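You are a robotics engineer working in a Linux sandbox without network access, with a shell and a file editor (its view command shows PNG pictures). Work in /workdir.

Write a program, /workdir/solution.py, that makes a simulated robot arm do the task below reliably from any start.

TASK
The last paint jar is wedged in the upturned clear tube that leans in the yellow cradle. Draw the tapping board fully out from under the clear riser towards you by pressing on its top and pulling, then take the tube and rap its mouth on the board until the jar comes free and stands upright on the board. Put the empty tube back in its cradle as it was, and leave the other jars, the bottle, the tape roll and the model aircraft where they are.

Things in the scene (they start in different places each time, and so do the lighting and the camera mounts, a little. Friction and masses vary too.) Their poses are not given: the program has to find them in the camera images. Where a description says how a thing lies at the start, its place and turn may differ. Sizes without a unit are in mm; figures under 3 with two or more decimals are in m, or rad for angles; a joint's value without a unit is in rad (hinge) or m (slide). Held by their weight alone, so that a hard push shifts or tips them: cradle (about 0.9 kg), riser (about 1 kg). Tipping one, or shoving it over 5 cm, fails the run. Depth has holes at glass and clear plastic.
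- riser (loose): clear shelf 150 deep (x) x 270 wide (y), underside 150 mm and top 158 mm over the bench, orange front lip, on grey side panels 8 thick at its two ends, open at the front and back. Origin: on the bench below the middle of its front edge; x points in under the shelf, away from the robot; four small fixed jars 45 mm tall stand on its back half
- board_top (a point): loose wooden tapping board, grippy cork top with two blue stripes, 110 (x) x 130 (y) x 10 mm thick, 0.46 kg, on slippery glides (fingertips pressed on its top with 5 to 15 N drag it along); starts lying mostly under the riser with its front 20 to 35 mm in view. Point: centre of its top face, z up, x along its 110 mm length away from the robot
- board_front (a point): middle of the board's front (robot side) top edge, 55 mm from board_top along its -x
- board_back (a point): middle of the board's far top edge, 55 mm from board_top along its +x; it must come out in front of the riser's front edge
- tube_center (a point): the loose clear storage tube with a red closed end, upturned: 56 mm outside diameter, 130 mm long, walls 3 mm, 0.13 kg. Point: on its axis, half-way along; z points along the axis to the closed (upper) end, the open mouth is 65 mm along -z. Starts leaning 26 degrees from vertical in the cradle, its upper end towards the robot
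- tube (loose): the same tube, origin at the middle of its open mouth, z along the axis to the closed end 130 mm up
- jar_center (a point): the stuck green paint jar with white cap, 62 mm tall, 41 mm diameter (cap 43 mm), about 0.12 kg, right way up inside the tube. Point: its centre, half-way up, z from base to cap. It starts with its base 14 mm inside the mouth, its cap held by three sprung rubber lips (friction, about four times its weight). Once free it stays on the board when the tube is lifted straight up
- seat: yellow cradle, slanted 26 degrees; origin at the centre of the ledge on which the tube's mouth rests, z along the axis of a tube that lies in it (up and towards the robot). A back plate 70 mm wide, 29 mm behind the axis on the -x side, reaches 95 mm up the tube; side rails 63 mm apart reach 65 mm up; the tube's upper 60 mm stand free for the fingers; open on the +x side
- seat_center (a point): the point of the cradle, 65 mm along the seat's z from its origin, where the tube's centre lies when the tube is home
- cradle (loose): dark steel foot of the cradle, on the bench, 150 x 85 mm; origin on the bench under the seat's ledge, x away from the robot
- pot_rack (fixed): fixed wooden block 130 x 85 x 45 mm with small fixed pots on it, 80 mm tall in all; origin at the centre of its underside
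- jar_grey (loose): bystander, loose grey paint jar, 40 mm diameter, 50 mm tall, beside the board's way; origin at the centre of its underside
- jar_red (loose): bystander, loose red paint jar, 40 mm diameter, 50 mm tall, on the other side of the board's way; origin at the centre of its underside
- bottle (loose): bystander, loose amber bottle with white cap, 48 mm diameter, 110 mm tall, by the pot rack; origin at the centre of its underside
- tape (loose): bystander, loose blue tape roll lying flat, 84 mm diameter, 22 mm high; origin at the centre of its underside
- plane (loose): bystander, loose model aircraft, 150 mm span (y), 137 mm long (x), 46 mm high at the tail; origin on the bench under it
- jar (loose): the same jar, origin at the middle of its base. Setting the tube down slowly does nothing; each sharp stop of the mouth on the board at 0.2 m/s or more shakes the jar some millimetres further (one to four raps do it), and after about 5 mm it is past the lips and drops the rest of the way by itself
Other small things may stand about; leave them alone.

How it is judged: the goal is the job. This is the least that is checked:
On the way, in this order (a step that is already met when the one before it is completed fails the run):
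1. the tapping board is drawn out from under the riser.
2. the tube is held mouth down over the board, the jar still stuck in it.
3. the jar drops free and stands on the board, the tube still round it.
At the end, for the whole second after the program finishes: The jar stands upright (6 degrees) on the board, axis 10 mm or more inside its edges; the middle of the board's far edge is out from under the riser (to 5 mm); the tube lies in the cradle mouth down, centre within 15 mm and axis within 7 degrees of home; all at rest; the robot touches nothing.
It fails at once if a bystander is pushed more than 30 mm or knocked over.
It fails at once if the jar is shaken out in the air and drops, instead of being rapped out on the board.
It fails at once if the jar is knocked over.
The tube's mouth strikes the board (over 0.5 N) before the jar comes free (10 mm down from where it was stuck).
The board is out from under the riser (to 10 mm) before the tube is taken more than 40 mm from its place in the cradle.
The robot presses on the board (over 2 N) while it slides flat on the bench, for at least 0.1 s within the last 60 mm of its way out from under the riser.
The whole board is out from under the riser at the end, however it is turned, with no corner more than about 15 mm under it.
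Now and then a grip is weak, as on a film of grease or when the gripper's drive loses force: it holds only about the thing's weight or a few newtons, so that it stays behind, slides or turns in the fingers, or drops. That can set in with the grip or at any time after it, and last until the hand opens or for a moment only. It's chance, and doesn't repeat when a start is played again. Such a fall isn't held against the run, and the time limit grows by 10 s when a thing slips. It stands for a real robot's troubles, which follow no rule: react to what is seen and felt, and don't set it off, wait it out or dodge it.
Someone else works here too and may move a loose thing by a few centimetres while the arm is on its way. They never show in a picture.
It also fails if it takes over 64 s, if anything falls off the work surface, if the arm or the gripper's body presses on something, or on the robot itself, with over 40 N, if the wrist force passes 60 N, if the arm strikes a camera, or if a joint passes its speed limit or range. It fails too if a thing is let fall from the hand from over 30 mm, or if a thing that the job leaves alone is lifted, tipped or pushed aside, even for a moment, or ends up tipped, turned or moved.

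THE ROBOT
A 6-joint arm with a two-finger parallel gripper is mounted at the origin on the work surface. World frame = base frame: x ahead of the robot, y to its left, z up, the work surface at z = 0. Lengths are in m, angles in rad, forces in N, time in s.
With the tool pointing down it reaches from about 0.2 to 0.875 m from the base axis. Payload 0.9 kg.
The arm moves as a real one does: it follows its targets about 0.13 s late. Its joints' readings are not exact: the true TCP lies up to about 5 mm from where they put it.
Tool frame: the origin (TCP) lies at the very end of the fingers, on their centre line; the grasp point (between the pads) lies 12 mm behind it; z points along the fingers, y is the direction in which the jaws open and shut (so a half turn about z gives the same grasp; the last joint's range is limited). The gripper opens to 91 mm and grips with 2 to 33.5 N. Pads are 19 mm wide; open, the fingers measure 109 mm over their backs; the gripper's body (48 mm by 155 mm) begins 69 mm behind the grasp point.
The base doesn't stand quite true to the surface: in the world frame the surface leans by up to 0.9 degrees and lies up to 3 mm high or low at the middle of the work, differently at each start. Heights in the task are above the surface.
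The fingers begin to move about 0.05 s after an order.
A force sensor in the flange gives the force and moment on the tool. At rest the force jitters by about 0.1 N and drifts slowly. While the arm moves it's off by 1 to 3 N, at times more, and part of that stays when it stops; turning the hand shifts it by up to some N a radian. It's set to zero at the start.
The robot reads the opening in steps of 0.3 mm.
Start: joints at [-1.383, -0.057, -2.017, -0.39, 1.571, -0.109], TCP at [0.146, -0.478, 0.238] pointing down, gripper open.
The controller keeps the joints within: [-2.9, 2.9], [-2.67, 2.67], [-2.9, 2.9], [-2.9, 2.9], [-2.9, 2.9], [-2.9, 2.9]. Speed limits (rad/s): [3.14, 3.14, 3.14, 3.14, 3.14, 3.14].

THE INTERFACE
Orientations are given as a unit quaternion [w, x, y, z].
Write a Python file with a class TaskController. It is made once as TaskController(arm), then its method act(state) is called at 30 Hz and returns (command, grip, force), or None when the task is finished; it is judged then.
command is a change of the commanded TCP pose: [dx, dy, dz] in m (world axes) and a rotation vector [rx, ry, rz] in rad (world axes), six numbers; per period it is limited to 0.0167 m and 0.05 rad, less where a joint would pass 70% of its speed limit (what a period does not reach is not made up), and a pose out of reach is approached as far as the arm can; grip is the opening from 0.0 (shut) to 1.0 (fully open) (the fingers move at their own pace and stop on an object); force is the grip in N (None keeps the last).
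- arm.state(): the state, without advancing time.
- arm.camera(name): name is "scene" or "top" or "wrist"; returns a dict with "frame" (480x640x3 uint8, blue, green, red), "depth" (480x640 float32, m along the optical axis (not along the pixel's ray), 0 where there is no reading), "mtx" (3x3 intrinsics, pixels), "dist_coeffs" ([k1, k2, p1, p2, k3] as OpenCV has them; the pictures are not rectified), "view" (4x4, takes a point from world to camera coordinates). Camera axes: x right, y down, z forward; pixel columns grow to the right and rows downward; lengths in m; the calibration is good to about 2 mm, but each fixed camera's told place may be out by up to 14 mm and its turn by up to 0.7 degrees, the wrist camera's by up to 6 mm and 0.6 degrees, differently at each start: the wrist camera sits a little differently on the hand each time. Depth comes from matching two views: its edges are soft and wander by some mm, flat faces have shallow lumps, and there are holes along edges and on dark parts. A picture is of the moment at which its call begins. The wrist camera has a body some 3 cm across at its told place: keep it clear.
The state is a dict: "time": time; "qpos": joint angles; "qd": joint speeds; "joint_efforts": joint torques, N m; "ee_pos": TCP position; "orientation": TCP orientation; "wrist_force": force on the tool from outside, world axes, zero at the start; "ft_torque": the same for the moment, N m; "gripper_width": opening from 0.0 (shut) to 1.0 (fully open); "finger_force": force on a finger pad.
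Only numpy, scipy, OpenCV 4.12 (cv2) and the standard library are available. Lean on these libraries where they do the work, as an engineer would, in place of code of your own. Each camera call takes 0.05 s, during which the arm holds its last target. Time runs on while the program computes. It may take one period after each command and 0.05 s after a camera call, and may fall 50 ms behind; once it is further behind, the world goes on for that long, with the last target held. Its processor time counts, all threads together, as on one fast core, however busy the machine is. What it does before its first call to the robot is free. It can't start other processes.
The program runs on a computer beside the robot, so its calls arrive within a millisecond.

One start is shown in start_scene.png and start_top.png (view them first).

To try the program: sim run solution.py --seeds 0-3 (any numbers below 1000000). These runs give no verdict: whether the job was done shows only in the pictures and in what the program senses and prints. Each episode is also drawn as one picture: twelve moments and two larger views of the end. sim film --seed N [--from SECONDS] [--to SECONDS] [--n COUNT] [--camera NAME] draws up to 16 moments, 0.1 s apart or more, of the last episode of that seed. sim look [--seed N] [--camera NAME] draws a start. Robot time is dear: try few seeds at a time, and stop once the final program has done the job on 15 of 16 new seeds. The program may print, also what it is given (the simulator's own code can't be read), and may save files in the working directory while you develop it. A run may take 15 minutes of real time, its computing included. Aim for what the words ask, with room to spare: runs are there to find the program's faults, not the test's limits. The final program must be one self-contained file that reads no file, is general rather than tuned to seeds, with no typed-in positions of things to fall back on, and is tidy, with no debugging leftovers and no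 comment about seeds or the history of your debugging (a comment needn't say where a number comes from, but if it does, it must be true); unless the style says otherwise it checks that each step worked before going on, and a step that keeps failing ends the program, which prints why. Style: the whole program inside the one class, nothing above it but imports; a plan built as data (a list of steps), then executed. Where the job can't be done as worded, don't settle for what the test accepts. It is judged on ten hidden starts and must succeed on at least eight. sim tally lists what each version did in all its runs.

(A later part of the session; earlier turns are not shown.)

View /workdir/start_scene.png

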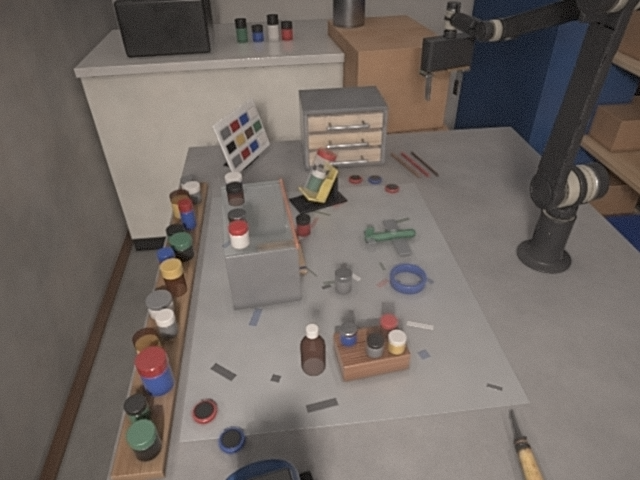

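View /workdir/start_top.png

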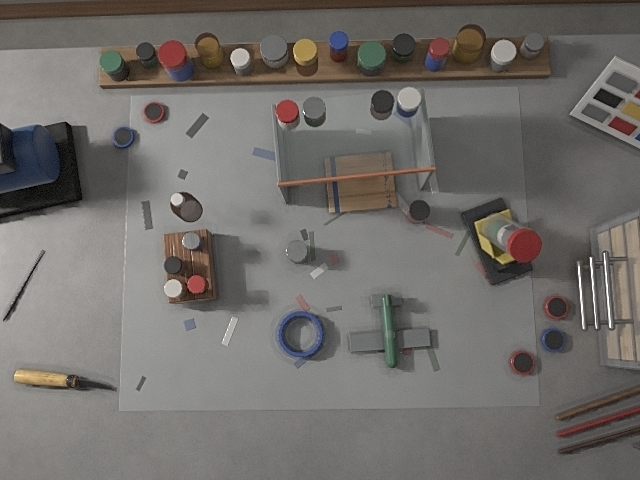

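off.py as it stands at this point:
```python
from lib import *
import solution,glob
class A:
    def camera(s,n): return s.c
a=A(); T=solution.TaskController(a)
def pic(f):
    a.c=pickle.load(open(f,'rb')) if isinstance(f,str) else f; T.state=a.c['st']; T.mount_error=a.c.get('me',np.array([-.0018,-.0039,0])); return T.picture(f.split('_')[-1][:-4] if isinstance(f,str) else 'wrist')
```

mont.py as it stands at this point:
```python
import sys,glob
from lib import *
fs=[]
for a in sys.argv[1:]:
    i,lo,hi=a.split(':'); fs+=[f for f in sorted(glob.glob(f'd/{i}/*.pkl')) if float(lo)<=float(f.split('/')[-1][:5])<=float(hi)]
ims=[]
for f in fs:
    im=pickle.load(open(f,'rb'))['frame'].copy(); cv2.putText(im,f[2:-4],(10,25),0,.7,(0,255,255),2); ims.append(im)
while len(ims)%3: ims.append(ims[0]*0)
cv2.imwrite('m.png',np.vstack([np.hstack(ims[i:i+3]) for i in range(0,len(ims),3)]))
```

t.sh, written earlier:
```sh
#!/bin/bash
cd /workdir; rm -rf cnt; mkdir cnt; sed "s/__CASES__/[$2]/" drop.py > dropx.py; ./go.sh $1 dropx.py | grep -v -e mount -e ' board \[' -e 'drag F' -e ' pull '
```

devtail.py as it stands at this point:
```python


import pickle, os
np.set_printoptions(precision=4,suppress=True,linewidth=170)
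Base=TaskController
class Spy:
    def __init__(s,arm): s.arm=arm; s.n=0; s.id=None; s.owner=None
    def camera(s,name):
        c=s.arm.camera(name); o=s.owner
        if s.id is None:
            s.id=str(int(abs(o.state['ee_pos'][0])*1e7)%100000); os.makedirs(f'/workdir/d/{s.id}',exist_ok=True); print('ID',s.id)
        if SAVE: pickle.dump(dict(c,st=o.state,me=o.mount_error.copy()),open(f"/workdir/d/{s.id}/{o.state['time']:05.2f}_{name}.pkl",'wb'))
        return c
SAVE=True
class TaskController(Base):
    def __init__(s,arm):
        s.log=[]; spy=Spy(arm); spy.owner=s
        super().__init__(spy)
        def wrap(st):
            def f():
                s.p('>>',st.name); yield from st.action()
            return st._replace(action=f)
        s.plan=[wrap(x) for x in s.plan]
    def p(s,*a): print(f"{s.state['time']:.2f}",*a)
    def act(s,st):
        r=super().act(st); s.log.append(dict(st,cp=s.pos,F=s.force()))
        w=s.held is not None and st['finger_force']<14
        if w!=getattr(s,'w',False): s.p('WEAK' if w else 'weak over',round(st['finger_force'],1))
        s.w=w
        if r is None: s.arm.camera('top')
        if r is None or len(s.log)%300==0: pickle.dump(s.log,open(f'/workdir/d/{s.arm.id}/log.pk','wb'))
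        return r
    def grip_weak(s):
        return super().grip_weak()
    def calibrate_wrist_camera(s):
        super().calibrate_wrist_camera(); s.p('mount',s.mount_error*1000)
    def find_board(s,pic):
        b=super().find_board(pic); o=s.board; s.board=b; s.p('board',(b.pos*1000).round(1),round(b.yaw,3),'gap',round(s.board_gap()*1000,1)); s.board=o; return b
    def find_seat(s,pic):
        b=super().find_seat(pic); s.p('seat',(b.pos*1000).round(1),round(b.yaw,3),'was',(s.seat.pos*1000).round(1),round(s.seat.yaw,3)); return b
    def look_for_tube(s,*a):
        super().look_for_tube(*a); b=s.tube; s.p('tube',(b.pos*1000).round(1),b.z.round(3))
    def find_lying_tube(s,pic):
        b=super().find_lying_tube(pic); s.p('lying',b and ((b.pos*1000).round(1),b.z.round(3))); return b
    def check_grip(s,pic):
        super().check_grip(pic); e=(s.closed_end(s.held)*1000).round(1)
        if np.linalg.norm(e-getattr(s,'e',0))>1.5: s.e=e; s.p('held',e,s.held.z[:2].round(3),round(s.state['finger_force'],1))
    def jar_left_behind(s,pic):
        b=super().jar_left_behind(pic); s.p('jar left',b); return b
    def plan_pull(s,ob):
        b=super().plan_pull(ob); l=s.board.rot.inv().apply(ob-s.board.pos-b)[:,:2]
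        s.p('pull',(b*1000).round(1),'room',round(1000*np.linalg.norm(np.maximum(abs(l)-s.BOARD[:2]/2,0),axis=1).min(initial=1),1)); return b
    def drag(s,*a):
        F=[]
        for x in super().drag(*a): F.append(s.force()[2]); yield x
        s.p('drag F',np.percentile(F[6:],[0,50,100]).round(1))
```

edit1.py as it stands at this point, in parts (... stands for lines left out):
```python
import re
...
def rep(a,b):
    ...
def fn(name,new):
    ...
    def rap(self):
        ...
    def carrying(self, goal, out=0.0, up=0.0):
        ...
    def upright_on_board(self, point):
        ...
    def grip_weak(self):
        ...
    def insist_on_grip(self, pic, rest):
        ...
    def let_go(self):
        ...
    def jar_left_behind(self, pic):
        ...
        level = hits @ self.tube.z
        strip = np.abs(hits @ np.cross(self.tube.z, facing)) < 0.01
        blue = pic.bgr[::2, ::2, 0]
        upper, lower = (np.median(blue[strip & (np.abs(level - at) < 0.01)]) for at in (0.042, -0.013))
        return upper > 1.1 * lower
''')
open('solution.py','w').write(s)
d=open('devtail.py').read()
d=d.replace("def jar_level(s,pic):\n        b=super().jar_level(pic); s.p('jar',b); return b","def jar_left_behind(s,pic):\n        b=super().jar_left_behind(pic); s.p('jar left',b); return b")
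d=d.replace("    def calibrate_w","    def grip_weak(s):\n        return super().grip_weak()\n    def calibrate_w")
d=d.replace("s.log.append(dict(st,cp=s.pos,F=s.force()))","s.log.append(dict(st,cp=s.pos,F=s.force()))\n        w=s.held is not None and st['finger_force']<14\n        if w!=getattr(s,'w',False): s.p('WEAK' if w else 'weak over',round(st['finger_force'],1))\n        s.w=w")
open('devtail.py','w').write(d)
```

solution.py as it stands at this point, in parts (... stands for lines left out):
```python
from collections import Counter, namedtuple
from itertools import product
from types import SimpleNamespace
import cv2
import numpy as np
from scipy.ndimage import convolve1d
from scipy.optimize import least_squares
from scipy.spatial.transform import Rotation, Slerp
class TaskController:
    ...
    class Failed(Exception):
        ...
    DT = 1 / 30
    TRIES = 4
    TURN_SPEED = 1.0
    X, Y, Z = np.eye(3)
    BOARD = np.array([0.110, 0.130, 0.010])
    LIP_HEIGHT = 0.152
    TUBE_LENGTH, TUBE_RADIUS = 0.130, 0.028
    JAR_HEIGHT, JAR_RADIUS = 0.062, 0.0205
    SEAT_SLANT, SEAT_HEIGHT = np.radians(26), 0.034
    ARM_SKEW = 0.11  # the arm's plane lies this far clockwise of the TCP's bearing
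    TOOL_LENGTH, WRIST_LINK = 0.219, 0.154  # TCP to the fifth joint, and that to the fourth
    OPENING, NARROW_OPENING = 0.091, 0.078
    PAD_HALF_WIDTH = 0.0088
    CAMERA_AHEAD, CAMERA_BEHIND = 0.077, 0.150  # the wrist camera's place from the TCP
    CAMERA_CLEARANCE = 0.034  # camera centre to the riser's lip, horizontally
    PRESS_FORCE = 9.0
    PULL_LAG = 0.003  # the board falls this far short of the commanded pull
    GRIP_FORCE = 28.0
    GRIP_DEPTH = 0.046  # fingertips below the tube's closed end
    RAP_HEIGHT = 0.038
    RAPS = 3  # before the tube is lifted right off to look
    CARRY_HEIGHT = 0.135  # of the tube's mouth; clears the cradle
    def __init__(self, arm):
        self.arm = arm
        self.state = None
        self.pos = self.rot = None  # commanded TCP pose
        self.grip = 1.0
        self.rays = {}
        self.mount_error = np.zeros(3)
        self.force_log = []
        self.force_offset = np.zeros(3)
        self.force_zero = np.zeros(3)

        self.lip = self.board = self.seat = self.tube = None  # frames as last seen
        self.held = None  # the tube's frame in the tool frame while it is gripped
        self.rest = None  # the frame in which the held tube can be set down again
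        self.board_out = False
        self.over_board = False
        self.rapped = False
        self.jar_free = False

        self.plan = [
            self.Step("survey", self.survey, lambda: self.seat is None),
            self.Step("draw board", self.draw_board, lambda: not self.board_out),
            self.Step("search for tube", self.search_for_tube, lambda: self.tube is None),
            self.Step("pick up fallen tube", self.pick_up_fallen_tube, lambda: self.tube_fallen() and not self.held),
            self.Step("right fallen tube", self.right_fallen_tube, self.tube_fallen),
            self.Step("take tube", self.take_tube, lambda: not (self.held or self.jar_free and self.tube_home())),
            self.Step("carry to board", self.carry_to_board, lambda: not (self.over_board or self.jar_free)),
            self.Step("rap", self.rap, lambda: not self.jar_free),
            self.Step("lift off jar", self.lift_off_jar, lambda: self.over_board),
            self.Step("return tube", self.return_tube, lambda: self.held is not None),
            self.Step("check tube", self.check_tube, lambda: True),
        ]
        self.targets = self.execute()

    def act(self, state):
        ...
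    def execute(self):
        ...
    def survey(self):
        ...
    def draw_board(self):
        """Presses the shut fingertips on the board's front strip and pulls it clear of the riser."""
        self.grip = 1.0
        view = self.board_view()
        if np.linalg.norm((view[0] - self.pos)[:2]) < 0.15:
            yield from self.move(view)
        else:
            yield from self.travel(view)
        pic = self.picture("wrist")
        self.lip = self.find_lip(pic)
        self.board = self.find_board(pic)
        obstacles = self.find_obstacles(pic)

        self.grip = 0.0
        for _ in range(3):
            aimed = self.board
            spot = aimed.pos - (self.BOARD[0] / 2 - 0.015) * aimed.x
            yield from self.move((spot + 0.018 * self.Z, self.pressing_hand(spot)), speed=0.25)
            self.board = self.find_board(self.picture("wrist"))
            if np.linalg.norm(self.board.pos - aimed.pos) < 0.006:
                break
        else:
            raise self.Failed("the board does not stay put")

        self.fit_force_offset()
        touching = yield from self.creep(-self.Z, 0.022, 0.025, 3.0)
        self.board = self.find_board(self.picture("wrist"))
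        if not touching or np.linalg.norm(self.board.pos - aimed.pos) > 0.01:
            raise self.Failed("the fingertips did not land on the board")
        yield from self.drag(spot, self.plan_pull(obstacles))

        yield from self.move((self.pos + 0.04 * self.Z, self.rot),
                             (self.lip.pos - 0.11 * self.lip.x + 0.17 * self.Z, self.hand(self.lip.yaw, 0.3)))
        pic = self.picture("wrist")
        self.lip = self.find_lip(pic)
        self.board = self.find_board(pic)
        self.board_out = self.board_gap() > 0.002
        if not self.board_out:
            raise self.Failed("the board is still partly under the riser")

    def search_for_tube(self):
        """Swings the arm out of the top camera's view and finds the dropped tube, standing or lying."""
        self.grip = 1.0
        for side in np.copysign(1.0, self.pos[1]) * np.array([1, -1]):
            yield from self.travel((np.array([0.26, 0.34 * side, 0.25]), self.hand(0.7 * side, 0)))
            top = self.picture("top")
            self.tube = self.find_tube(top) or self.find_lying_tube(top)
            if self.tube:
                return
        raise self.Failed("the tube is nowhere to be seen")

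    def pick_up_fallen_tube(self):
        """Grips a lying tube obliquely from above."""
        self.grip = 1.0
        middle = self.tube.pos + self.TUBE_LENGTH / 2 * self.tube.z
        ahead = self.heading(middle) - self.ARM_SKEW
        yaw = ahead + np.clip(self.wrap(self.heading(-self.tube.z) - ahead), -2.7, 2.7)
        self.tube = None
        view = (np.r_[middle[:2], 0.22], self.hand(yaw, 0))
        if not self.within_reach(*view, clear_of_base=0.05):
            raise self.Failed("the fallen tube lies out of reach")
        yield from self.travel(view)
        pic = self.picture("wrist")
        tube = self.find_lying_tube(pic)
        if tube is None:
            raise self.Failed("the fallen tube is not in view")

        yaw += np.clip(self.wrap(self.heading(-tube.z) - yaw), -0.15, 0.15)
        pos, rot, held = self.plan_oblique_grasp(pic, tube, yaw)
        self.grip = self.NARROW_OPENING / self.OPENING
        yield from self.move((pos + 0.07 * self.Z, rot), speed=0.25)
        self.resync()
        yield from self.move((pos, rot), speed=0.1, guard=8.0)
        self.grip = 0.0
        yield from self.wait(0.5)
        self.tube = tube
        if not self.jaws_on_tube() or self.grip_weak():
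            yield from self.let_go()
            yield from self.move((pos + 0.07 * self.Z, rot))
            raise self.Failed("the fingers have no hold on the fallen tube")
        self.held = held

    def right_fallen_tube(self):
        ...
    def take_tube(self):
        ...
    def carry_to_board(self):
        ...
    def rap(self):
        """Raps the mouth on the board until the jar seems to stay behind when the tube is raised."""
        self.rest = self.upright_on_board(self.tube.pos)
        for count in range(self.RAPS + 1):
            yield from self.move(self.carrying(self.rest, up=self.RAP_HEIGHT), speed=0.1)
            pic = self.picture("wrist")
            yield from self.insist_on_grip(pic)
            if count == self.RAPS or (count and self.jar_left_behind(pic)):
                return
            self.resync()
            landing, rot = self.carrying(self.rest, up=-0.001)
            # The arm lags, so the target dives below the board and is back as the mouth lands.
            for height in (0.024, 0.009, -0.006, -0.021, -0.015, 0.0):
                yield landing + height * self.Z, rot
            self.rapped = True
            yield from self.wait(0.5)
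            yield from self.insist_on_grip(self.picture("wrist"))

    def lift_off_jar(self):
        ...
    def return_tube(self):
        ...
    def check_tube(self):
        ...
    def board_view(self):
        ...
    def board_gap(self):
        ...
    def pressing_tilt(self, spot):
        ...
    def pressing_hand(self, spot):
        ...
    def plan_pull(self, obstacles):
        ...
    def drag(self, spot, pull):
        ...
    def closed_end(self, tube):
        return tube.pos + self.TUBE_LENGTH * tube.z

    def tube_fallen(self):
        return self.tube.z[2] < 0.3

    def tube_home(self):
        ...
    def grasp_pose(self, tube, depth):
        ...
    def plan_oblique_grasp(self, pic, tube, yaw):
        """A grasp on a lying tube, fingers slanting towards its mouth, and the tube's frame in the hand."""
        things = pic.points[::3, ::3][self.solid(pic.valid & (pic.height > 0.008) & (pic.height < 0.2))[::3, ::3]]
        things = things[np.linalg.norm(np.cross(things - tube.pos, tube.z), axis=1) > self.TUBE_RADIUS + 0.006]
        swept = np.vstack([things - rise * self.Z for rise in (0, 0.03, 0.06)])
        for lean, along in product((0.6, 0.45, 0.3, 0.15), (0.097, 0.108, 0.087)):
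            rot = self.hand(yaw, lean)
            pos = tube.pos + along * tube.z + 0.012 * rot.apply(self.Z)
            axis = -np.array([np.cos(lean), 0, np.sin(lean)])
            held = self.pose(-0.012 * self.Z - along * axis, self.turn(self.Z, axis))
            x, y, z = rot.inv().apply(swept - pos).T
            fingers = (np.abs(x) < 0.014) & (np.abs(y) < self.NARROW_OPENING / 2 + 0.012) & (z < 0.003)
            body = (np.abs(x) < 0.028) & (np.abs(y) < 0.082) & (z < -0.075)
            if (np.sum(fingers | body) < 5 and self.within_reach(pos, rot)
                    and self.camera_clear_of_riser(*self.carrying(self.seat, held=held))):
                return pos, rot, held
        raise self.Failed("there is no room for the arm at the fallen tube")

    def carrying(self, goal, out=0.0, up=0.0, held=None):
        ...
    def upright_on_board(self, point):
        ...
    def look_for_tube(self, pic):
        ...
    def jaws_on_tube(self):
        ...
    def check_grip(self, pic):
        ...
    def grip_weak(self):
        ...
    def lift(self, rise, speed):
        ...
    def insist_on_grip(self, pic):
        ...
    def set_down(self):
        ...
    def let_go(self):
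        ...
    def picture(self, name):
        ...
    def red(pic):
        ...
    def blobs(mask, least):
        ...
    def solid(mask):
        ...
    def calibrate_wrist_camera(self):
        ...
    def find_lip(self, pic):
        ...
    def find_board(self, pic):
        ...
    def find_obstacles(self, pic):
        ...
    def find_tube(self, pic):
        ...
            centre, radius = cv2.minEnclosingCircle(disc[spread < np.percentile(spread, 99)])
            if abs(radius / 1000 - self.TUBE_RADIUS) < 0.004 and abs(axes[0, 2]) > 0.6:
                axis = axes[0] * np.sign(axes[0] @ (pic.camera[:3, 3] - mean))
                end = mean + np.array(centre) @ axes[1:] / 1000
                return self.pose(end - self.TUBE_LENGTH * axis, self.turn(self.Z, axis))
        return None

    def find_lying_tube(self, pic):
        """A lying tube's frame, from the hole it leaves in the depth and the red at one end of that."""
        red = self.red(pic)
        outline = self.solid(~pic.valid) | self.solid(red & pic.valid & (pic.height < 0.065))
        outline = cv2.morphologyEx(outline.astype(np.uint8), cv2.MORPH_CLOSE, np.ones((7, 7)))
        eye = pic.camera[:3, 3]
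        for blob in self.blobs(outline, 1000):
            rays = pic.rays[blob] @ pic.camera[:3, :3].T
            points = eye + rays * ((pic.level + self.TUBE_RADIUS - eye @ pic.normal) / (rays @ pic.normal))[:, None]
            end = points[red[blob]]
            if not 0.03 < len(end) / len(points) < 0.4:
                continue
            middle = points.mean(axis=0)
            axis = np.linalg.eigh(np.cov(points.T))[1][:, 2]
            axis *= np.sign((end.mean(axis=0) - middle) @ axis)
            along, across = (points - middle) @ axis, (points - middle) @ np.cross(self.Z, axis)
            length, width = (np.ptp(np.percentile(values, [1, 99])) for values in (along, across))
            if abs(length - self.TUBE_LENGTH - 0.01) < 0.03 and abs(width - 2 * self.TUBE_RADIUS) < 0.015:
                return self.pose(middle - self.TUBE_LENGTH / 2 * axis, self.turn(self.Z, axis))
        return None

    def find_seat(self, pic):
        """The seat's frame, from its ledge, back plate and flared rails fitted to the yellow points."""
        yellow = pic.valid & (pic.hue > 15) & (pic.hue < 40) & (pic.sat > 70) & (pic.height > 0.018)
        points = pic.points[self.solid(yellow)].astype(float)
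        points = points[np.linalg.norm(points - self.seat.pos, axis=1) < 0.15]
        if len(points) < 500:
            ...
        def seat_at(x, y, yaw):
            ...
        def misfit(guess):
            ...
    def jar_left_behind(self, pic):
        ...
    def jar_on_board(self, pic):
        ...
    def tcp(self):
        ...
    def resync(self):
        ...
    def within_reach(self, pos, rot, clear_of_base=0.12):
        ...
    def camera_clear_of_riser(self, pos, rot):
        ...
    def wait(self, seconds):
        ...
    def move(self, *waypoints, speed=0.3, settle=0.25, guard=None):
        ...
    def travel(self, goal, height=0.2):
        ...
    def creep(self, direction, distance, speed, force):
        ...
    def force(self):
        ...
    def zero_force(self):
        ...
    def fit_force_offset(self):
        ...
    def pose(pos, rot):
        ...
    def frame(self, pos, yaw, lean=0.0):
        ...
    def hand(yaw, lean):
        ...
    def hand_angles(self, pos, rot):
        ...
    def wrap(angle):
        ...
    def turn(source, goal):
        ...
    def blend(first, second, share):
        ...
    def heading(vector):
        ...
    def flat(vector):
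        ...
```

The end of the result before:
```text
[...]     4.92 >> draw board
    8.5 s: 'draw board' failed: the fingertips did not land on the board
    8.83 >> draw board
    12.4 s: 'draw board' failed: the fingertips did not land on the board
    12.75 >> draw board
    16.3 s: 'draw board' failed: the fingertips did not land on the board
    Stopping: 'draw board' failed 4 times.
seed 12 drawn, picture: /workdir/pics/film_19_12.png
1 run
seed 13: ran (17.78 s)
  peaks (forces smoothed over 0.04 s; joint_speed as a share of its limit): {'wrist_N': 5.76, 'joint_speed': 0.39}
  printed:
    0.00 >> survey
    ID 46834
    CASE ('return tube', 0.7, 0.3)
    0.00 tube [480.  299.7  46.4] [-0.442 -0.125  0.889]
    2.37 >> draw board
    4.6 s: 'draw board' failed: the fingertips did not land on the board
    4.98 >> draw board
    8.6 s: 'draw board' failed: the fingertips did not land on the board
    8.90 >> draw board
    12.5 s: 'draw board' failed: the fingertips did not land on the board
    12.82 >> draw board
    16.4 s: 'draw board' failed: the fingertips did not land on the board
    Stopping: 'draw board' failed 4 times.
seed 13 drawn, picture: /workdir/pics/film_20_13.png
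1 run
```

```bash
cd /workdir; python3 -c "
from off import *
for i,lo,hi in (('72194',3.5,4.8),('46630',21.8,22.7)):
  log=pickle.load(open(f'd/{i}/log.pk','rb'))
  for l in log:
    if lo<l['time']<hi: print(round(l['time'],2),(l['cp']*1000).round(1),(l['ee_pos']*1000).round(1),l['F'].round(1),round(l['finger_force'],1))
for i in ('72194','46834','46630','71721'):
  fs=sorted(glob.glob(f'd/{i}/*wrist.pkl'))
  P=pic(fs[1]); T.lip=T.find_lip(P); P=pic(fs[3]); print(i,T.find_board(P).pos,T.tcp()[0],T.mount_error)
  P=pic(fs[0]); pos,rot=T.tcp(); X=rot.inv().apply(P.points[P.valid&(P.height>.2)]-pos); m=(abs(abs(X[:,1])-.047)<.001)&(X[:,0]<.005)&(abs(X[:,2]+.045)<.009); print(' step z',np.median(X[m,2]),m.sum())
"; python3 mont.py 46630:21.8:27 46630:45:47
```

View /workdir/m.png

```text
3.52 [593.3  -8.1  36.3] [591.4 -10.1  37.9] [-0.6 -0.1  0.2] 0.0
3.55 [593.3  -8.1  36.3] [591.6 -10.1  38. ] [-0.6  0.5  0.3] 0.0
3.58 [593.3  -8.1  36.3] [591.8 -10.1  38.1] [-0.2 -0.  -0.1] 0.0
3.62 [593.3  -8.1  36.3] [592.  -10.   38.1] [-0.1  0.3  0.1] 0.0
3.65 [593.3  -8.1  35.5] [592.1 -10.   38.2] [0. 0. 0.] 0.0
3.73 [593.3  -8.1  34.7] [592.2 -10.   38.3] [-0.1 -0.1 -0.4] 0.0
3.77 [593.3  -8.1  33.8] [592.3 -10.   38.2] [-0.2 -0.4 -0.1] 0.0
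3.8 [593.3  -8.1  33. ] [592.4 -10.   38. ] [-0.1 -0.1 -0.5] 0.0
3.83 [593.3  -8.1  32.2] [592.4 -10.   37.5] [-0.5  0.  -0.8] 0.0
3.87 [593.3  -8.1  31.3] [592.4 -10.   36.8] [ 0.2 -0.  -0.7] 0.0
3.9 [593.3  -8.1  30.5] [592.4 -10.   36.1] [-0.1  0.1 -0.8] 0.0
3.93 [593.3  -8.1  29.7] [592.4 -10.   35.2] [-0.4  0.1 -0.6] 0.0
3.97 [593.3  -8.1  28.8] [592.3 -10.   34.4] [-0.1 -0.4 -0.7] 0.0
4.0 [593.3  -8.1  28. ] [592.3 -10.   33.5] [-0.4  0.1  0.1] 0.0
4.03 [593.3  -8.1  27.2] [592.3 -10.   32.7] [-0.6 -0.1 -0.2] 0.0
4.07 [593.3  -8.1  26.3] [592.3 -10.   31.8] [-0.1  0.2 -0.3] 0.0
4.1 [593.3  -8.1  25.5] [592.3 -10.   31. ] [-0.2  0.1  0.1] 0.0
4.13 [593.3  -8.1  24.7] [592.3 -10.   30.2] [-0.5 -0.6 -0.3] 0.0
4.17 [593.3  -8.1  23.8] [592.3 -10.   29.3] [-0.4 -0.3 -0.3] 0.0
4.2 [593.3  -8.1  23. ] [592.3 -10.   28.5] [-0.1 -0.  -0.3] 0.0
4.23 [593.3  -8.1  22.2] [592.3 -10.   27.7] [ 0.5  0.2 -0.1] 0.0
4.27 [593.3  -8.1  21.3] [592.3 -10.   26.8] [-0.1  0.1 -0.2] 0.0
4.3 [593.3  -8.1  20.5] [592.4 -10.   26. ] [ 0.5  0.1 -0.4] 0.0
4.33 [593.3  -8.1  19.7] [592.4 -10.   25.2] [ 0.3 -0.  -0.9] 0.0
4.37 [593.3  -8.1  18.8] [592.4 -10.   24.3] [ 0.3 -0.  -0.6] 0.0
4.4 [593.3  -8.1  18. ] [592.4 -10.   23.5] [ 0.6 -0.2 -0.3] 0.0
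4.43 [593.3  -8.1  17.2] [592.4 -10.   22.7] [-0.4 -0.4 -0. ] 0.0
4.47 [593.3  -8.1  16.3] [592.4 -10.   21.8] [ 0.1 -0.3  0.2] 0.0
4.5 [593.3  -8.1  15.5] [592.4 -10.   21. ] [-0.4  0.1 -0.5] 0.0
4.53 [593.3  -8.1  14.7] [592.4 -10.   20.2] [-0.6  0.  -0.2] 0.0
4.57 [593.3  -8.1  14.7] [592.4 -10.   19.4] [-1.1 -0.3  0.6] 0.9
4.65 [593.3  -8.1  14.7] [593.2 -10.   19.1] [-2.6  0.2  4.7] 2.8
4.68 [593.3  -8.1  14.7] [593.4 -10.1  19.1] [-2.2  0.5  5.5] 3.1
4.72 [593.3  -8.1  14.7] [593.6 -10.1  19.1] [-2.2  0.3  5.6] 3.1
4.75 [593.3  -8.1  14.7] [593.7 -10.1  19.1] [-2.1  0.3  5.6] 3.1
4.78 [593.3  -8.1  14.7] [593.8 -10.1  19.1] [-2.   0.5  5.8] 3.1
21.82 [570.    4.  133.2] [570.    4.2 133. ] [-0.4 -0.1 -0. ] 28.0
21.85 [570.    4.  133.2] [570.1   4.3 133. ] [-0.1 -0.  -0. ] 28.0
21.88 [570.1   4.5 118.2] [570.2   4.4 133.1] [-0.3 -0.1  0. ] 28.0
22.02 [570.1   4.5 103.2] [570.2   4.2 133. ] [-0.7 -0.2 -0.4] 28.0
22.05 [570.1   4.5  88.2] [571.4   4.2 132.6] [-1.2  0.   2.6] 28.0
22.08 [570.1   4.5  73.2] [573.5   4.2 129.5] [-0.1  0.   4.2] 28.0
22.12 [570.1   4.5  79.2] [574.8   4.2 122. ] [ 1.1 -0.4  4. ] 28.0
22.15 [570.1   4.5  94.2] [575.    4.2 110.7] [ 1.4 -0.6  2.2] 28.0
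22.18 [570.1   4.5  94.2] [573.2   4.4  98.3] [ 2.7  0.2 -3.2] 28.0
22.22 [570.1   4.5  94.2] [572.6   4.8  93.1] [-3.7  1.2 10. ] 27.9
22.25 [570.1   4.5  94.2] [572.9   4.7  93. ] [0.5 0.6 3. ] 27.9
22.28 [570.1   4.5  94.2] [572.7   4.8  93.1] [1.3 0.8 1.4] 27.9
22.32 [570.1   4.5  94.2] [572.1   4.8  93.1] [0.5 0.6 0.8] 27.9
22.35 [570.1   4.5  94.2] [571.5   4.9  93.1] [-0.1  0.9  1.1] 27.9
22.38 [570.1   4.5  94.2] [571.2   5.1  93.2] [0.1 1.  0.7] 27.9
22.42 [570.1   4.5  94.2] [570.9   4.9  93.2] [0.5 0.6 0.3] 27.9
22.45 [570.1   4.5  94.2] [570.7   4.7  93.2] [0.5 0.2 0.1] 27.9
22.48 [570.1   4.5  94.2] [570.5   4.4  93.3] [0.5 0.5 0.1] 27.9
22.52 [570.1   4.5  94.2] [570.4   4.2  93.3] [0.6 0.1 0.2] 27.9
22.55 [570.1   4.5  94.2] [570.3   3.9  93.4] [ 0.6  0.2 -0.1] 27.9
22.58 [570.1   4.5  94.2] [570.2   3.8  93.5] [ 0.4  0.1 -0.2] 27.9
22.62 [570.1   4.5  94.2] [570.2   3.8  93.5] [0.1 0.6 0.2] 27.9
22.65 [570.1   4.5  94.2] [570.2   3.9  93.6] [0.4 0.2 0.2] 27.9
22.68 [570.1   4.5  94.3] [570.2   4.1  93.7] [0. 0. 0.] 27.9
72194 [ 0.6321 -0.0154  0.0185] [ 0.5924 -0.01    0.0194] [ 0.0025 -0.0003  0.    ]
 step z -0.047212479508454905 926
46834 [0.6658 0.0378 0.0151] [0.6296 0.0422 0.0181] [0.0006 0.0031 0.    ]
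 step z -0.04640114000726798 30
46630 [0.6753 0.0022 0.0113] [0.6371 0.004  0.0182] [-0.0027 -0.0036  0.    ]
 step z -0.04444695685129701 17
71721 [0.649  0.0333 0.0096] [0.6085 0.0379 0.0148] [-0.0039  0.0017  0.    ]
 step z -0.04356907903177221 2086
```

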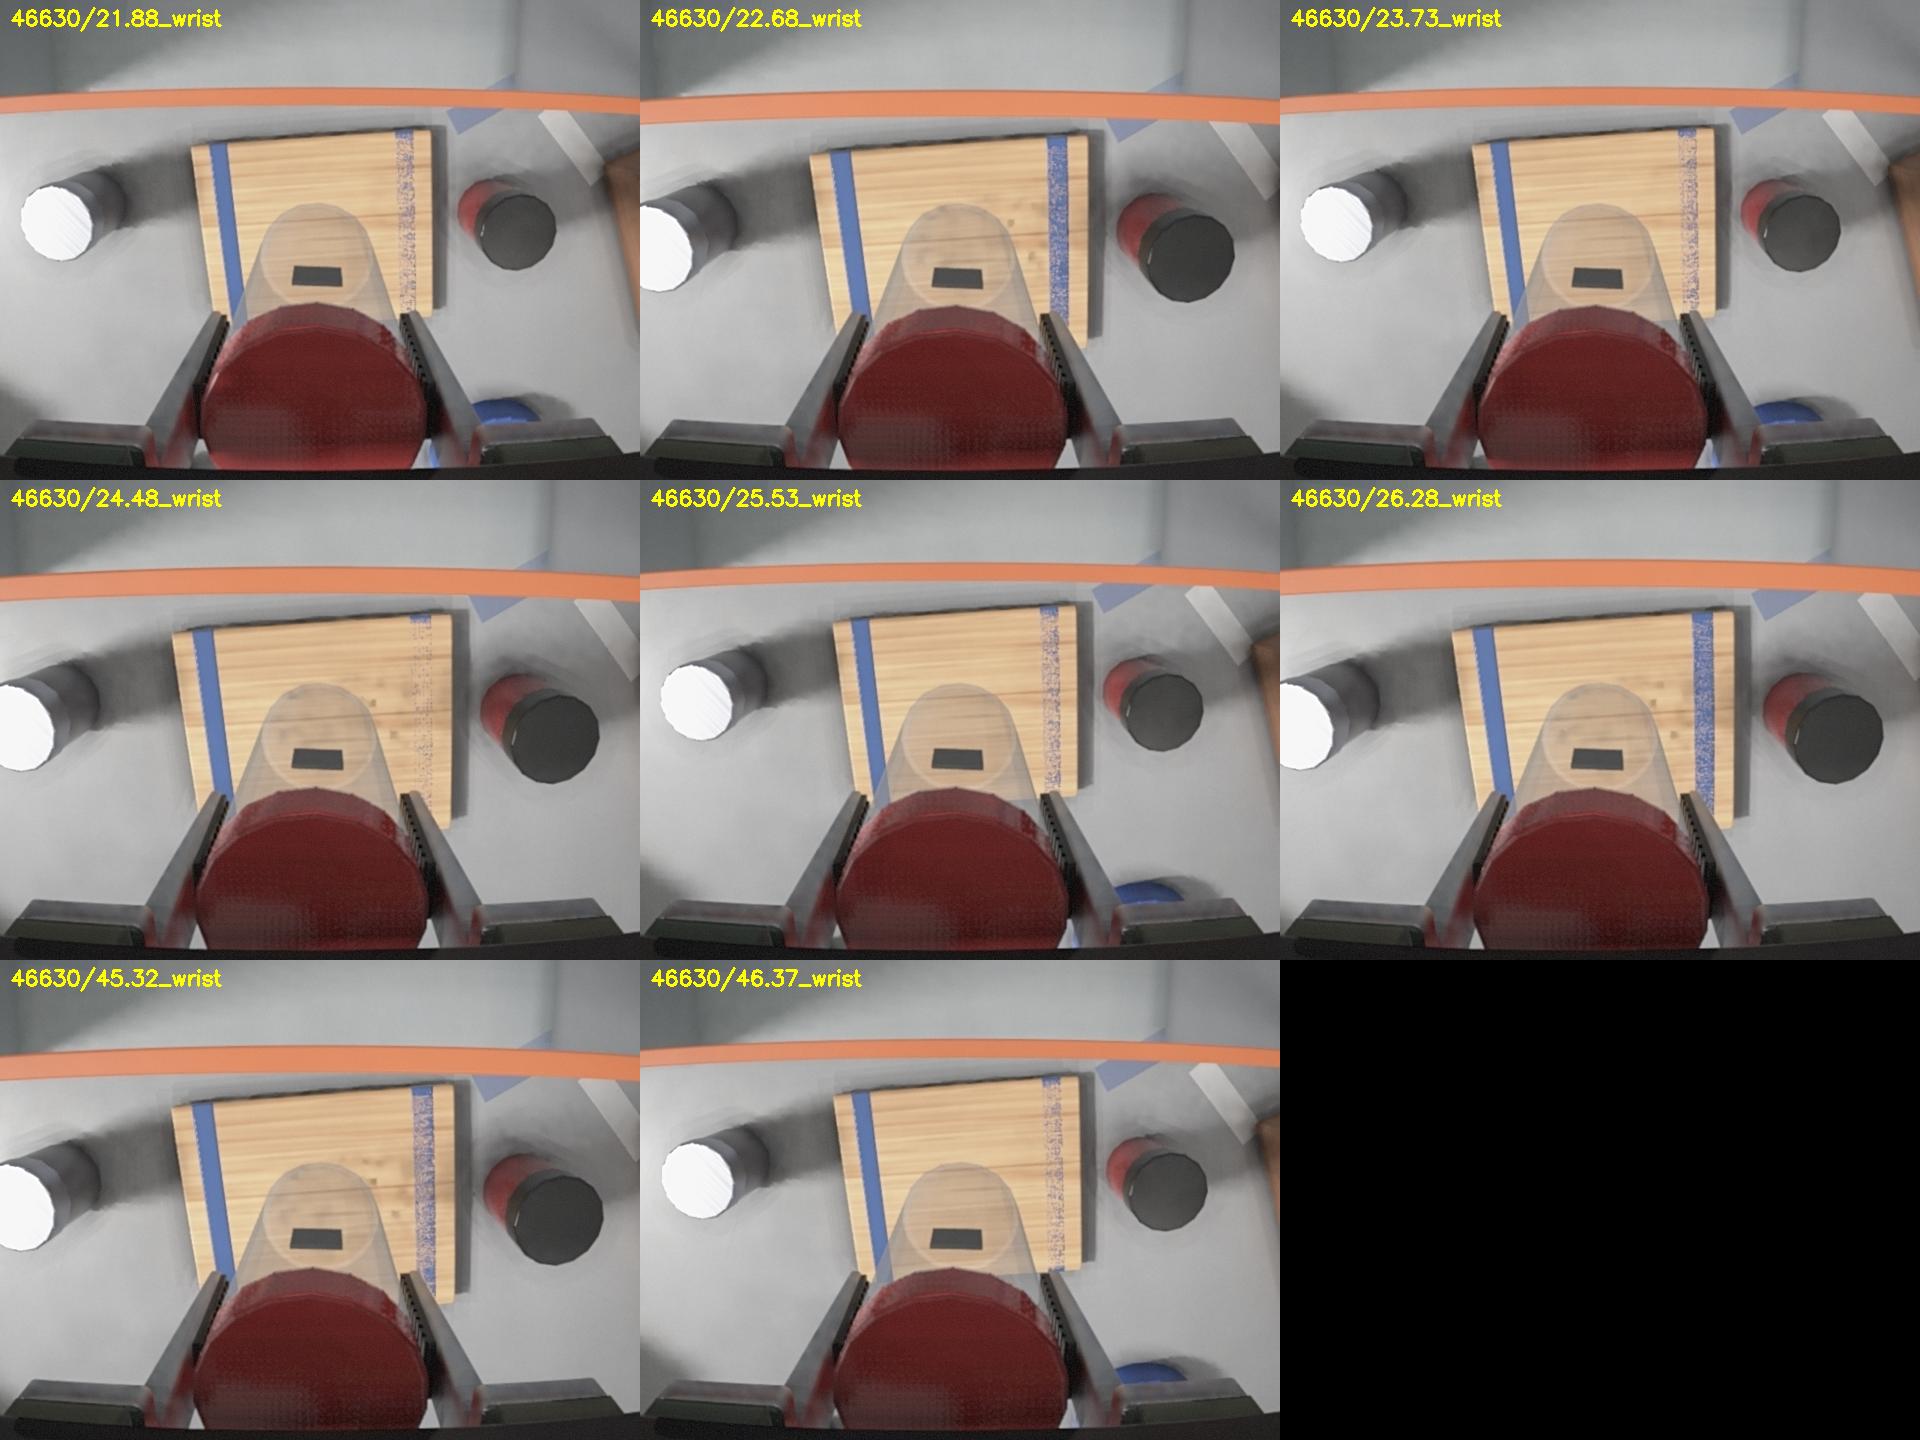

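```bash
cd /workdir; cat > edit4.py <<'E'
exec(open('ed.py').read())
rep("self.creep(-self.Z, 0.022, 0.025, 3.0)","self.creep(-self.Z, 0.032, 0.025, 3.0)")
fn('jar_left_behind','''
    def look_through_tube(self, pic):
        """With the tube raised for a rap: whether the jar looks "stuck", "free" or "missing".

        A stuck jar's side shows at the upper of two places and the cork at the lower one.
        A free jar shows its brighter white cap at the upper place; without a jar both are cork.
        """
        eye = pic.camera[:3, 3] - self.tube.pos
        facing = eye - (eye @ self.tube.z) * self.tube.z
        facing /= np.linalg.norm(facing)
        rays = pic.rays[::2, ::2] @ pic.camera[:3, :3].T
        hits = eye + rays * ((self.JAR_RADIUS - eye @ facing) / np.minimum(rays @ facing, -1e-6))[..., None]
        level = hits @ self.tube.z
        strip = np.abs(hits @ np.cross(self.tube.z, facing)) < 0.01
        upper, lower = (np.median(pic.bgr[::2, ::2][strip & (np.abs(level - at) < 0.01)], axis=0)
                        for at in (0.042, -0.013))
        if upper[0] > 1.1 * lower[0] and upper[0] > 0.9 * upper[2]:
            return "free"
        return "missing" if upper[2] - upper[0] > max(0.85 * (lower[2] - lower[0]), 20) else "stuck"
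''')
rep('''            if count == self.RAPS or (count and self.jar_left_behind(pic)):
                return
''','''            jar = self.look_through_tube(pic)
            if jar == "missing" and self.rapped:
                raise self.Failed("the tube is empty, but the jar is not on the board")
            if count == self.RAPS or (jar == "free" and count):
                return
''')
save()
d=open('devtail.py').read()
d=d.replace("jar_left_behind","look_through_tube").replace("'jar left'","'jar'")
open('devtail.py','w').write(d)
E
python3 edit4.py; python3 -c "
from off import *
log,p=pickle.load(open('d/x2b.pkl','rb'))
for f in ['d/46630/21.88_wrist.pkl','d/46630/23.73_wrist.pkl','d/71721/15.93_wrist.pkl','d/71721/25.08_wrist.pkl']+[p[n+'wrist'] for n in ('u0','u1','u2','u3')]:
    P=pic(f); T.tube=T.find_tube(P); print(T.look_through_tube(P))
"; ./t.sh 12 "('lift off jar',0.2,0.5)"; ./t.sh 13 "('return tube',0.7,0.3)"
```

```text
missing
missing
stuck
free
stuck
stuck
free
free
seed 12: ran (37.8 s)
  peaks (forces smoothed over 0.04 s; joint_speed as a share of its limit): {'wrist_N': 10.21, 'joint_speed': 0.46}
  printed:
    0.00 >> survey
    ID 72194
    CASE ('lift off jar', 0.2, 0.5)
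    0.00 tube [552.7 352.3  29.5] [-0.431  0.011  0.902]
    2.27 >> draw board
    7.75 >> take tube
    9.57 tube [550.9 350.1  39.9] [-0.452 -0.012  0.892]
    10.38 tube [550.1 350.1  39.6] [-0.45  -0.014  0.893]
    12.07 held [  1.3  -0.1 -46.5] [-0.001  0.002] 28.0
    12.82 >> carry to board
    16.40 >> rap
    17.08 jar stuck
    17.83 held [  1.5  -0.3 -48.3] [ 0.001 -0.007] 28.0
    18.88 jar stuck
    19.63 held [  2.4  -0.4 -49.9] [ 0.004 -0.01 ] 28.0
    20.68 held [  4.   -0.3 -50. ] [ 0.004 -0.011] 28.0
    20.68 jar free
    20.68 >> lift off jar
    20.97 WEAK 7.3
    21.23 held [-2.2  0.5 -2.6] [-0.001  0.008] 0.0
    21.23 weak over 0.0
    21.8 s: 'lift off jar' failed: the tube did not come clear of the jar
    22.05 >> take tube
    22.92 tube [540.   18.7  18. ] [-0.016  0.008  1.   ]
    23.77 tube [539.4  19.4  18.1] [-0.013  0.004  1.   ]
    25.42 held [  0.9  -0.4 -47. ] [-0.004 -0.001] 28.0
    26.17 >> rap
    27.02 jar free
    27.77 held [  2.3  -0.1 -48.8] [-0.001 -0.002] 28.0
    28.82 jar free
    28.82 >> lift off jar
    30.55 >> return tube
    32.27 seat [552.7 349.8  40.2] 0.023 was [550.1 350.1  39.6] 0.032
    33.42 held [  0.2  -0.2 -48.8] [-0.001 -0.002] 28.0
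    33.42 seat [552.5 350.4  40. ] 0.028 was [552.7 349.8  40.2] 0.023
    35.47 >> check tube
    36.40 tube [550.5 351.2  39.8] [-0.452 -0.014  0.892]
    36.4 s: done; the jar stands on the board and the tube is home.
seed 12 drawn, picture: /workdir/pics/film_21_12.png
1 run
seed 13: ran (40.95 s)
  peaks (forces smoothed over 0.04 s; joint_speed as a share of its limit): {'wrist_N': 10.34, 'joint_speed': 0.42}
  printed:
    0.00 >> survey
    ID 46834
    CASE ('return tube', 0.7, 0.3)
    0.00 tube [480.  299.7  46.4] [-0.442 -0.125  0.889]
    2.37 >> draw board
    7.85 >> take tube
    9.47 tube [465.5 289.7  42.3] [-0.431 -0.098  0.897]
    10.32 tube [464.9 289.9  42.2] [-0.431 -0.098  0.897]
    12.00 held [  0.2   0.1 -46.2] [ 0.001 -0.003] 15.7
    12.08 WEAK 4.5
    12.35 weak over 4.3
    12.9 s: 'take tube' failed: the grip is weak or the tube has slipped in it
    13.17 >> take tube
    14.13 tube [465.8 288.7  42.5] [-0.432 -0.098  0.896]
    14.98 tube [464.9 289.   42.1] [-0.43  -0.098  0.897]
    17.38 held [  1.   -0.2 -44.7] [-0.004 -0.003] 28.0
    17.38 >> carry to board
    20.83 >> rap
    21.52 held [ -0.8  -0.  -44.6] [-0.006 -0.005] 28.0
    21.52 jar stuck
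    22.27 held [  0.9  -0.  -46.4] [-0.    -0.008] 28.0
    23.32 jar free
    23.32 >> lift off jar
    25.05 >> return tube
    25.83 WEAK 6.5
    26.2 s: 'return tube' failed: the tube has dropped out of the hand
    26.23 weak over 0.0
    26.53 >> search for tube
    27.63 lying None
    30.35 lying None
    30.4 s: 'search for tube' failed: the tube is nowhere to be seen
    30.70 >> search for tube
    30.70 lying None
    33.42 lying None
    33.4 s: 'search for tube' failed: the tube is nowhere to be seen
    33.77 >> search for tube
    33.77 lying None
    36.48 lying None
    36.5 s: 'search for tube' failed: the tube is nowhere to be seen
    36.83 >> search for tube
    36.83 lying None
    39.55 lying None
    39.5 s: 'search for tube' failed: the tube is nowhere to be seen
    Stopping: 'search for tube' failed 4 times.
seed 13 drawn, picture: /workdir/pics/film_22_13.png
1 run
```

```bash
cd /workdir; python3 -c "
from off import *
out=[]
for t in ('27.63','30.35'):
  c=pickle.load(open(f'd/46834/{t}_top.pkl','rb')); out.append(np.hstack([c['frame'],hmap(c)]))
cv2.imwrite('m.png',np.vstack(out))"
```

View /workdir/m.png

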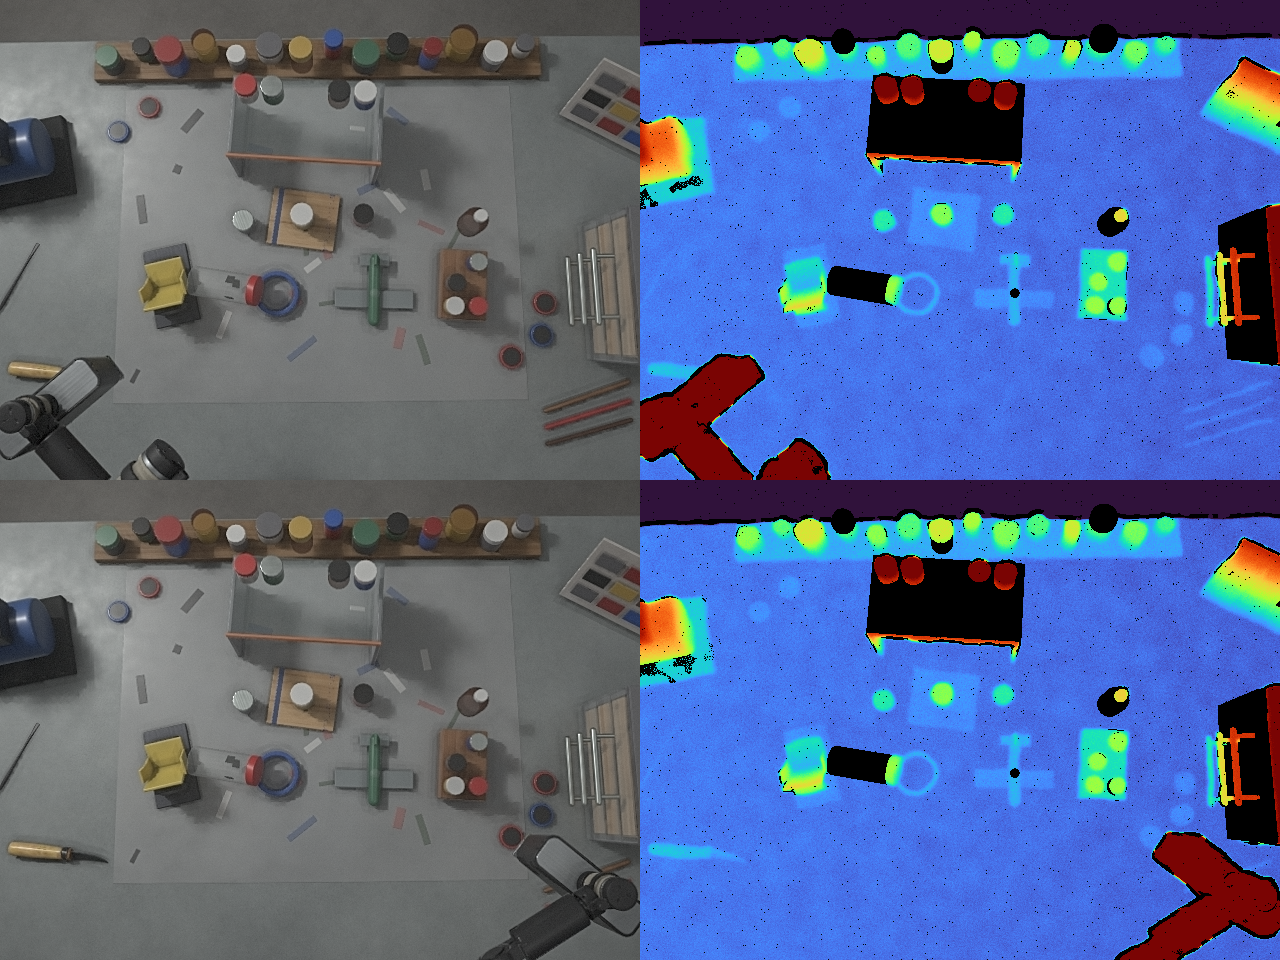

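```bash
cd /workdir; cat > edit5.py <<'E'
exec(open('ed.py').read())
fn('find_lying_tube','''
    def find_lying_tube(self, pic):
        """A lying tube's frame, from the hole it leaves in the depth and its red end, which may be propped up."""
        red = self.solid(self.red(pic) & pic.valid & (pic.height < 0.11))
        outline = (self.solid(~pic.valid) | red).astype(np.uint8)
        eye = pic.camera[:3, 3]
        for blob in self.blobs(cv2.morphologyEx(outline, cv2.MORPH_CLOSE, np.ones((7, 7))), 1000):
            if not 0.03 < red[blob].mean() < 0.4:
                continue
            propped = max(np.percentile(pic.height[blob & red], 95) - 2 * self.TUBE_RADIUS, 0)
            rays = pic.rays[blob] @ pic.camera[:3, :3].T
            level = pic.level + self.TUBE_RADIUS + propped / 2
            points = eye + rays * ((level - eye @ pic.normal) / (rays @ pic.normal))[:, None]
            middle = points.mean(axis=0)
            axis = np.linalg.eigh(np.cov(points.T))[1][:, 2]
            axis *= np.sign((points[red[blob]].mean(axis=0) - middle) @ axis)
            length, width = np.ptp(np.percentile(points @ np.c_[axis, np.cross(self.Z, axis)], [1, 99], axis=0), axis=0)
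            if abs(length - self.TUBE_LENGTH - 0.01) < 0.03 and abs(width - 2 * self.TUBE_RADIUS) < 0.015:
                rot = self.turn(self.Z, axis + propped / self.TUBE_LENGTH * self.Z)
                return self.pose(middle - self.TUBE_LENGTH / 2 * rot.apply(self.Z), rot)
        return None
''')
rep('''            axis = -np.array([np.cos(lean), 0, np.sin(lean)])
''','''            slant = lean + np.arcsin(tube.z[2])
            axis = -np.array([np.cos(slant), 0, np.sin(slant)])
''')
rep("self.tube.z[2] < 0.3","self.tube.z[2] < 0.5")
save()
E
python3 edit5.py; ./t.sh 13-14 "('return tube',0.7,0.3),('return tube',0.9,0.3)"
```

```text
seed 13: ran (54.13 s)
  peaks (forces smoothed over 0.04 s; joint_speed as a share of its limit): {'wrist_N': 10.34, 'joint_speed': 0.68}
  printed:
    0.00 >> survey
    ID 46834
    CASE ('return tube', 0.7, 0.3)
    0.00 tube [480.  299.7  46.4] [-0.442 -0.125  0.889]
    2.37 >> draw board
    7.85 >> take tube
    9.47 tube [465.5 289.7  42.3] [-0.431 -0.098  0.897]
    10.32 tube [464.9 289.9  42.2] [-0.431 -0.098  0.897]
    12.00 held [  0.6   0.3 -46.2] [0.002 0.001] 28.0
    12.75 held [ -1.4   0.2 -46.2] [0.003 0.001] 28.0
    12.75 >> carry to board
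    16.13 >> rap
    16.82 jar stuck
    17.57 held [  0.9   0.4 -48. ] [0.003 0.001] 28.0
    18.62 jar stuck
    20.42 held [  0.2   0.5 -49.4] [0.002 0.004] 28.0
    20.42 jar free
    20.42 >> lift off jar
    22.12 >> return tube
    22.90 WEAK 7.0
    23.3 s: 'return tube' failed: the tube has dropped out of the hand
    23.30 weak over 0.0
    23.60 >> search for tube
    24.70 lying (array([428.2, 150.9,  38.7]), array([ 0.076, -0.981,  0.179]))
    24.70 >> pick up fallen tube
    26.32 lying (array([419.3, 137. ,  35.8]), array([ 0.074, -0.985,  0.155]))
    30.8 s: 'pick up fallen tube' failed: the fingers have no hold on the fallen tube
    31.07 >> pick up fallen tube
    32.30 lying (array([420.5, 137.5,  36. ]), array([ 0.08 , -0.985,  0.154]))
    35.42 >> right fallen tube
    41.42 >> check tube
    42.85 tube [480.3 294.3  56.9] [-0.611 -0.139  0.779]
    42.9 s: 'check tube' failed: the tube does not lie properly in the cradle
    43.20 >> take tube
    44.03 tube [480.  294.3  57.1] [-0.615 -0.142  0.776]
    44.88 tube [479.4 294.5  56.6] [-0.614 -0.142  0.777]
    46.53 held [ -0.2  -0.1 -46. ] [ 0.001 -0.003] 28.0
    47.28 >> return tube
    48.73 seat [466.9 289.8  42.9] 0.213 was [464.9 289.9  42.2] 0.224
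    49.85 seat [467.7 290.5  42.6] 0.222 was [466.9 289.8  42.9] 0.213
    51.80 >> check tube
    52.73 tube [465.2 289.9  42.4] [-0.433 -0.096  0.896]
    52.7 s: done; the jar stands on the board and the tube is home.
seed 14: ran (42.88 s)
  peaks (forces smoothed over 0.04 s; joint_speed as a share of its limit): {'wrist_N': 9.34, 'joint_speed': 0.42}
  printed:
    0.00 >> survey
    ID 71627
    CASE ('return tube', 0.9, 0.3)
    0.00 tube [528.3 256.8  33.8] [-0.407  0.132  0.904]
    2.30 >> draw board
    7.78 >> take tube
    9.63 tube [533.5 248.4  36.7] [-0.432  0.129  0.893]
    10.48 tube [533.3 247.9  36.9] [-0.434  0.13   0.891]
    12.17 held [  0.2   0.  -46.6] [ 0.002 -0.   ] 28.0
    12.92 >> carry to board
    16.53 >> rap
    17.22 jar stuck
    17.97 held [  0.6  -0.1 -48.5] [ 0.005 -0.006] 28.0
    19.02 jar stuck
    19.77 held [  1.7  -0.5 -50. ] [ 0.012 -0.011] 27.9
    20.82 jar free
    20.82 >> lift off jar
    22.52 >> return tube
    23.50 WEAK 7.9
    23.9 s: 'return tube' failed: the tube has dropped out of the hand
    23.90 weak over 0.0
    24.20 >> search for tube
    25.80 lying (array([920.7, 211.2,  31.7]), array([-0.167,  0.937,  0.305]))
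    25.80 >> pick up fallen tube
    25.8 s: 'pick up fallen tube' failed: the fallen tube lies out of reach
    26.15 >> search for tube
    26.15 lying None
    28.87 lying None
    28.9 s: 'search for tube' failed: the tube is nowhere to be seen
    29.22 >> search for tube
    29.22 lying (array([916.6, 212.8,  32.1]), array([-0.116,  0.944,  0.31 ]))
    29.22 >> pick up fallen tube
    29.2 s: 'pick up fallen tube' failed: the fallen tube lies out of reach
    29.57 >> search for tube
    29.57 lying None
    32.28 lying None
    32.3 s: 'search for tube' failed: the tube is nowhere to be seen
    32.63 >> search for tube
    32.63 lying None
    35.35 lying (array([918.4, 213.6,  31.7]), array([-0.126,  0.943,  0.31 ]))
    35.35 >> pick up fallen tube
    35.4 s: 'pick up fallen tube' failed: the fallen tube lies out of reach
    35.70 >> search for tube
    35.70 lying None
    38.42 lying None
    38.4 s: 'search for tube' failed: the tube is nowhere to be seen
    38.77 >> search for tube
    38.77 lying None
    41.48 lying None
    41.5 s: 'search for tube' failed: the tube is nowhere to be seen
    Stopping: 'search for tube' failed 4 times.
seed 13 drawn, picture: /workdir/pics/film_24_13.png
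seed 14 drawn, picture: /workdir/pics/film_24_14.png
2 run
```

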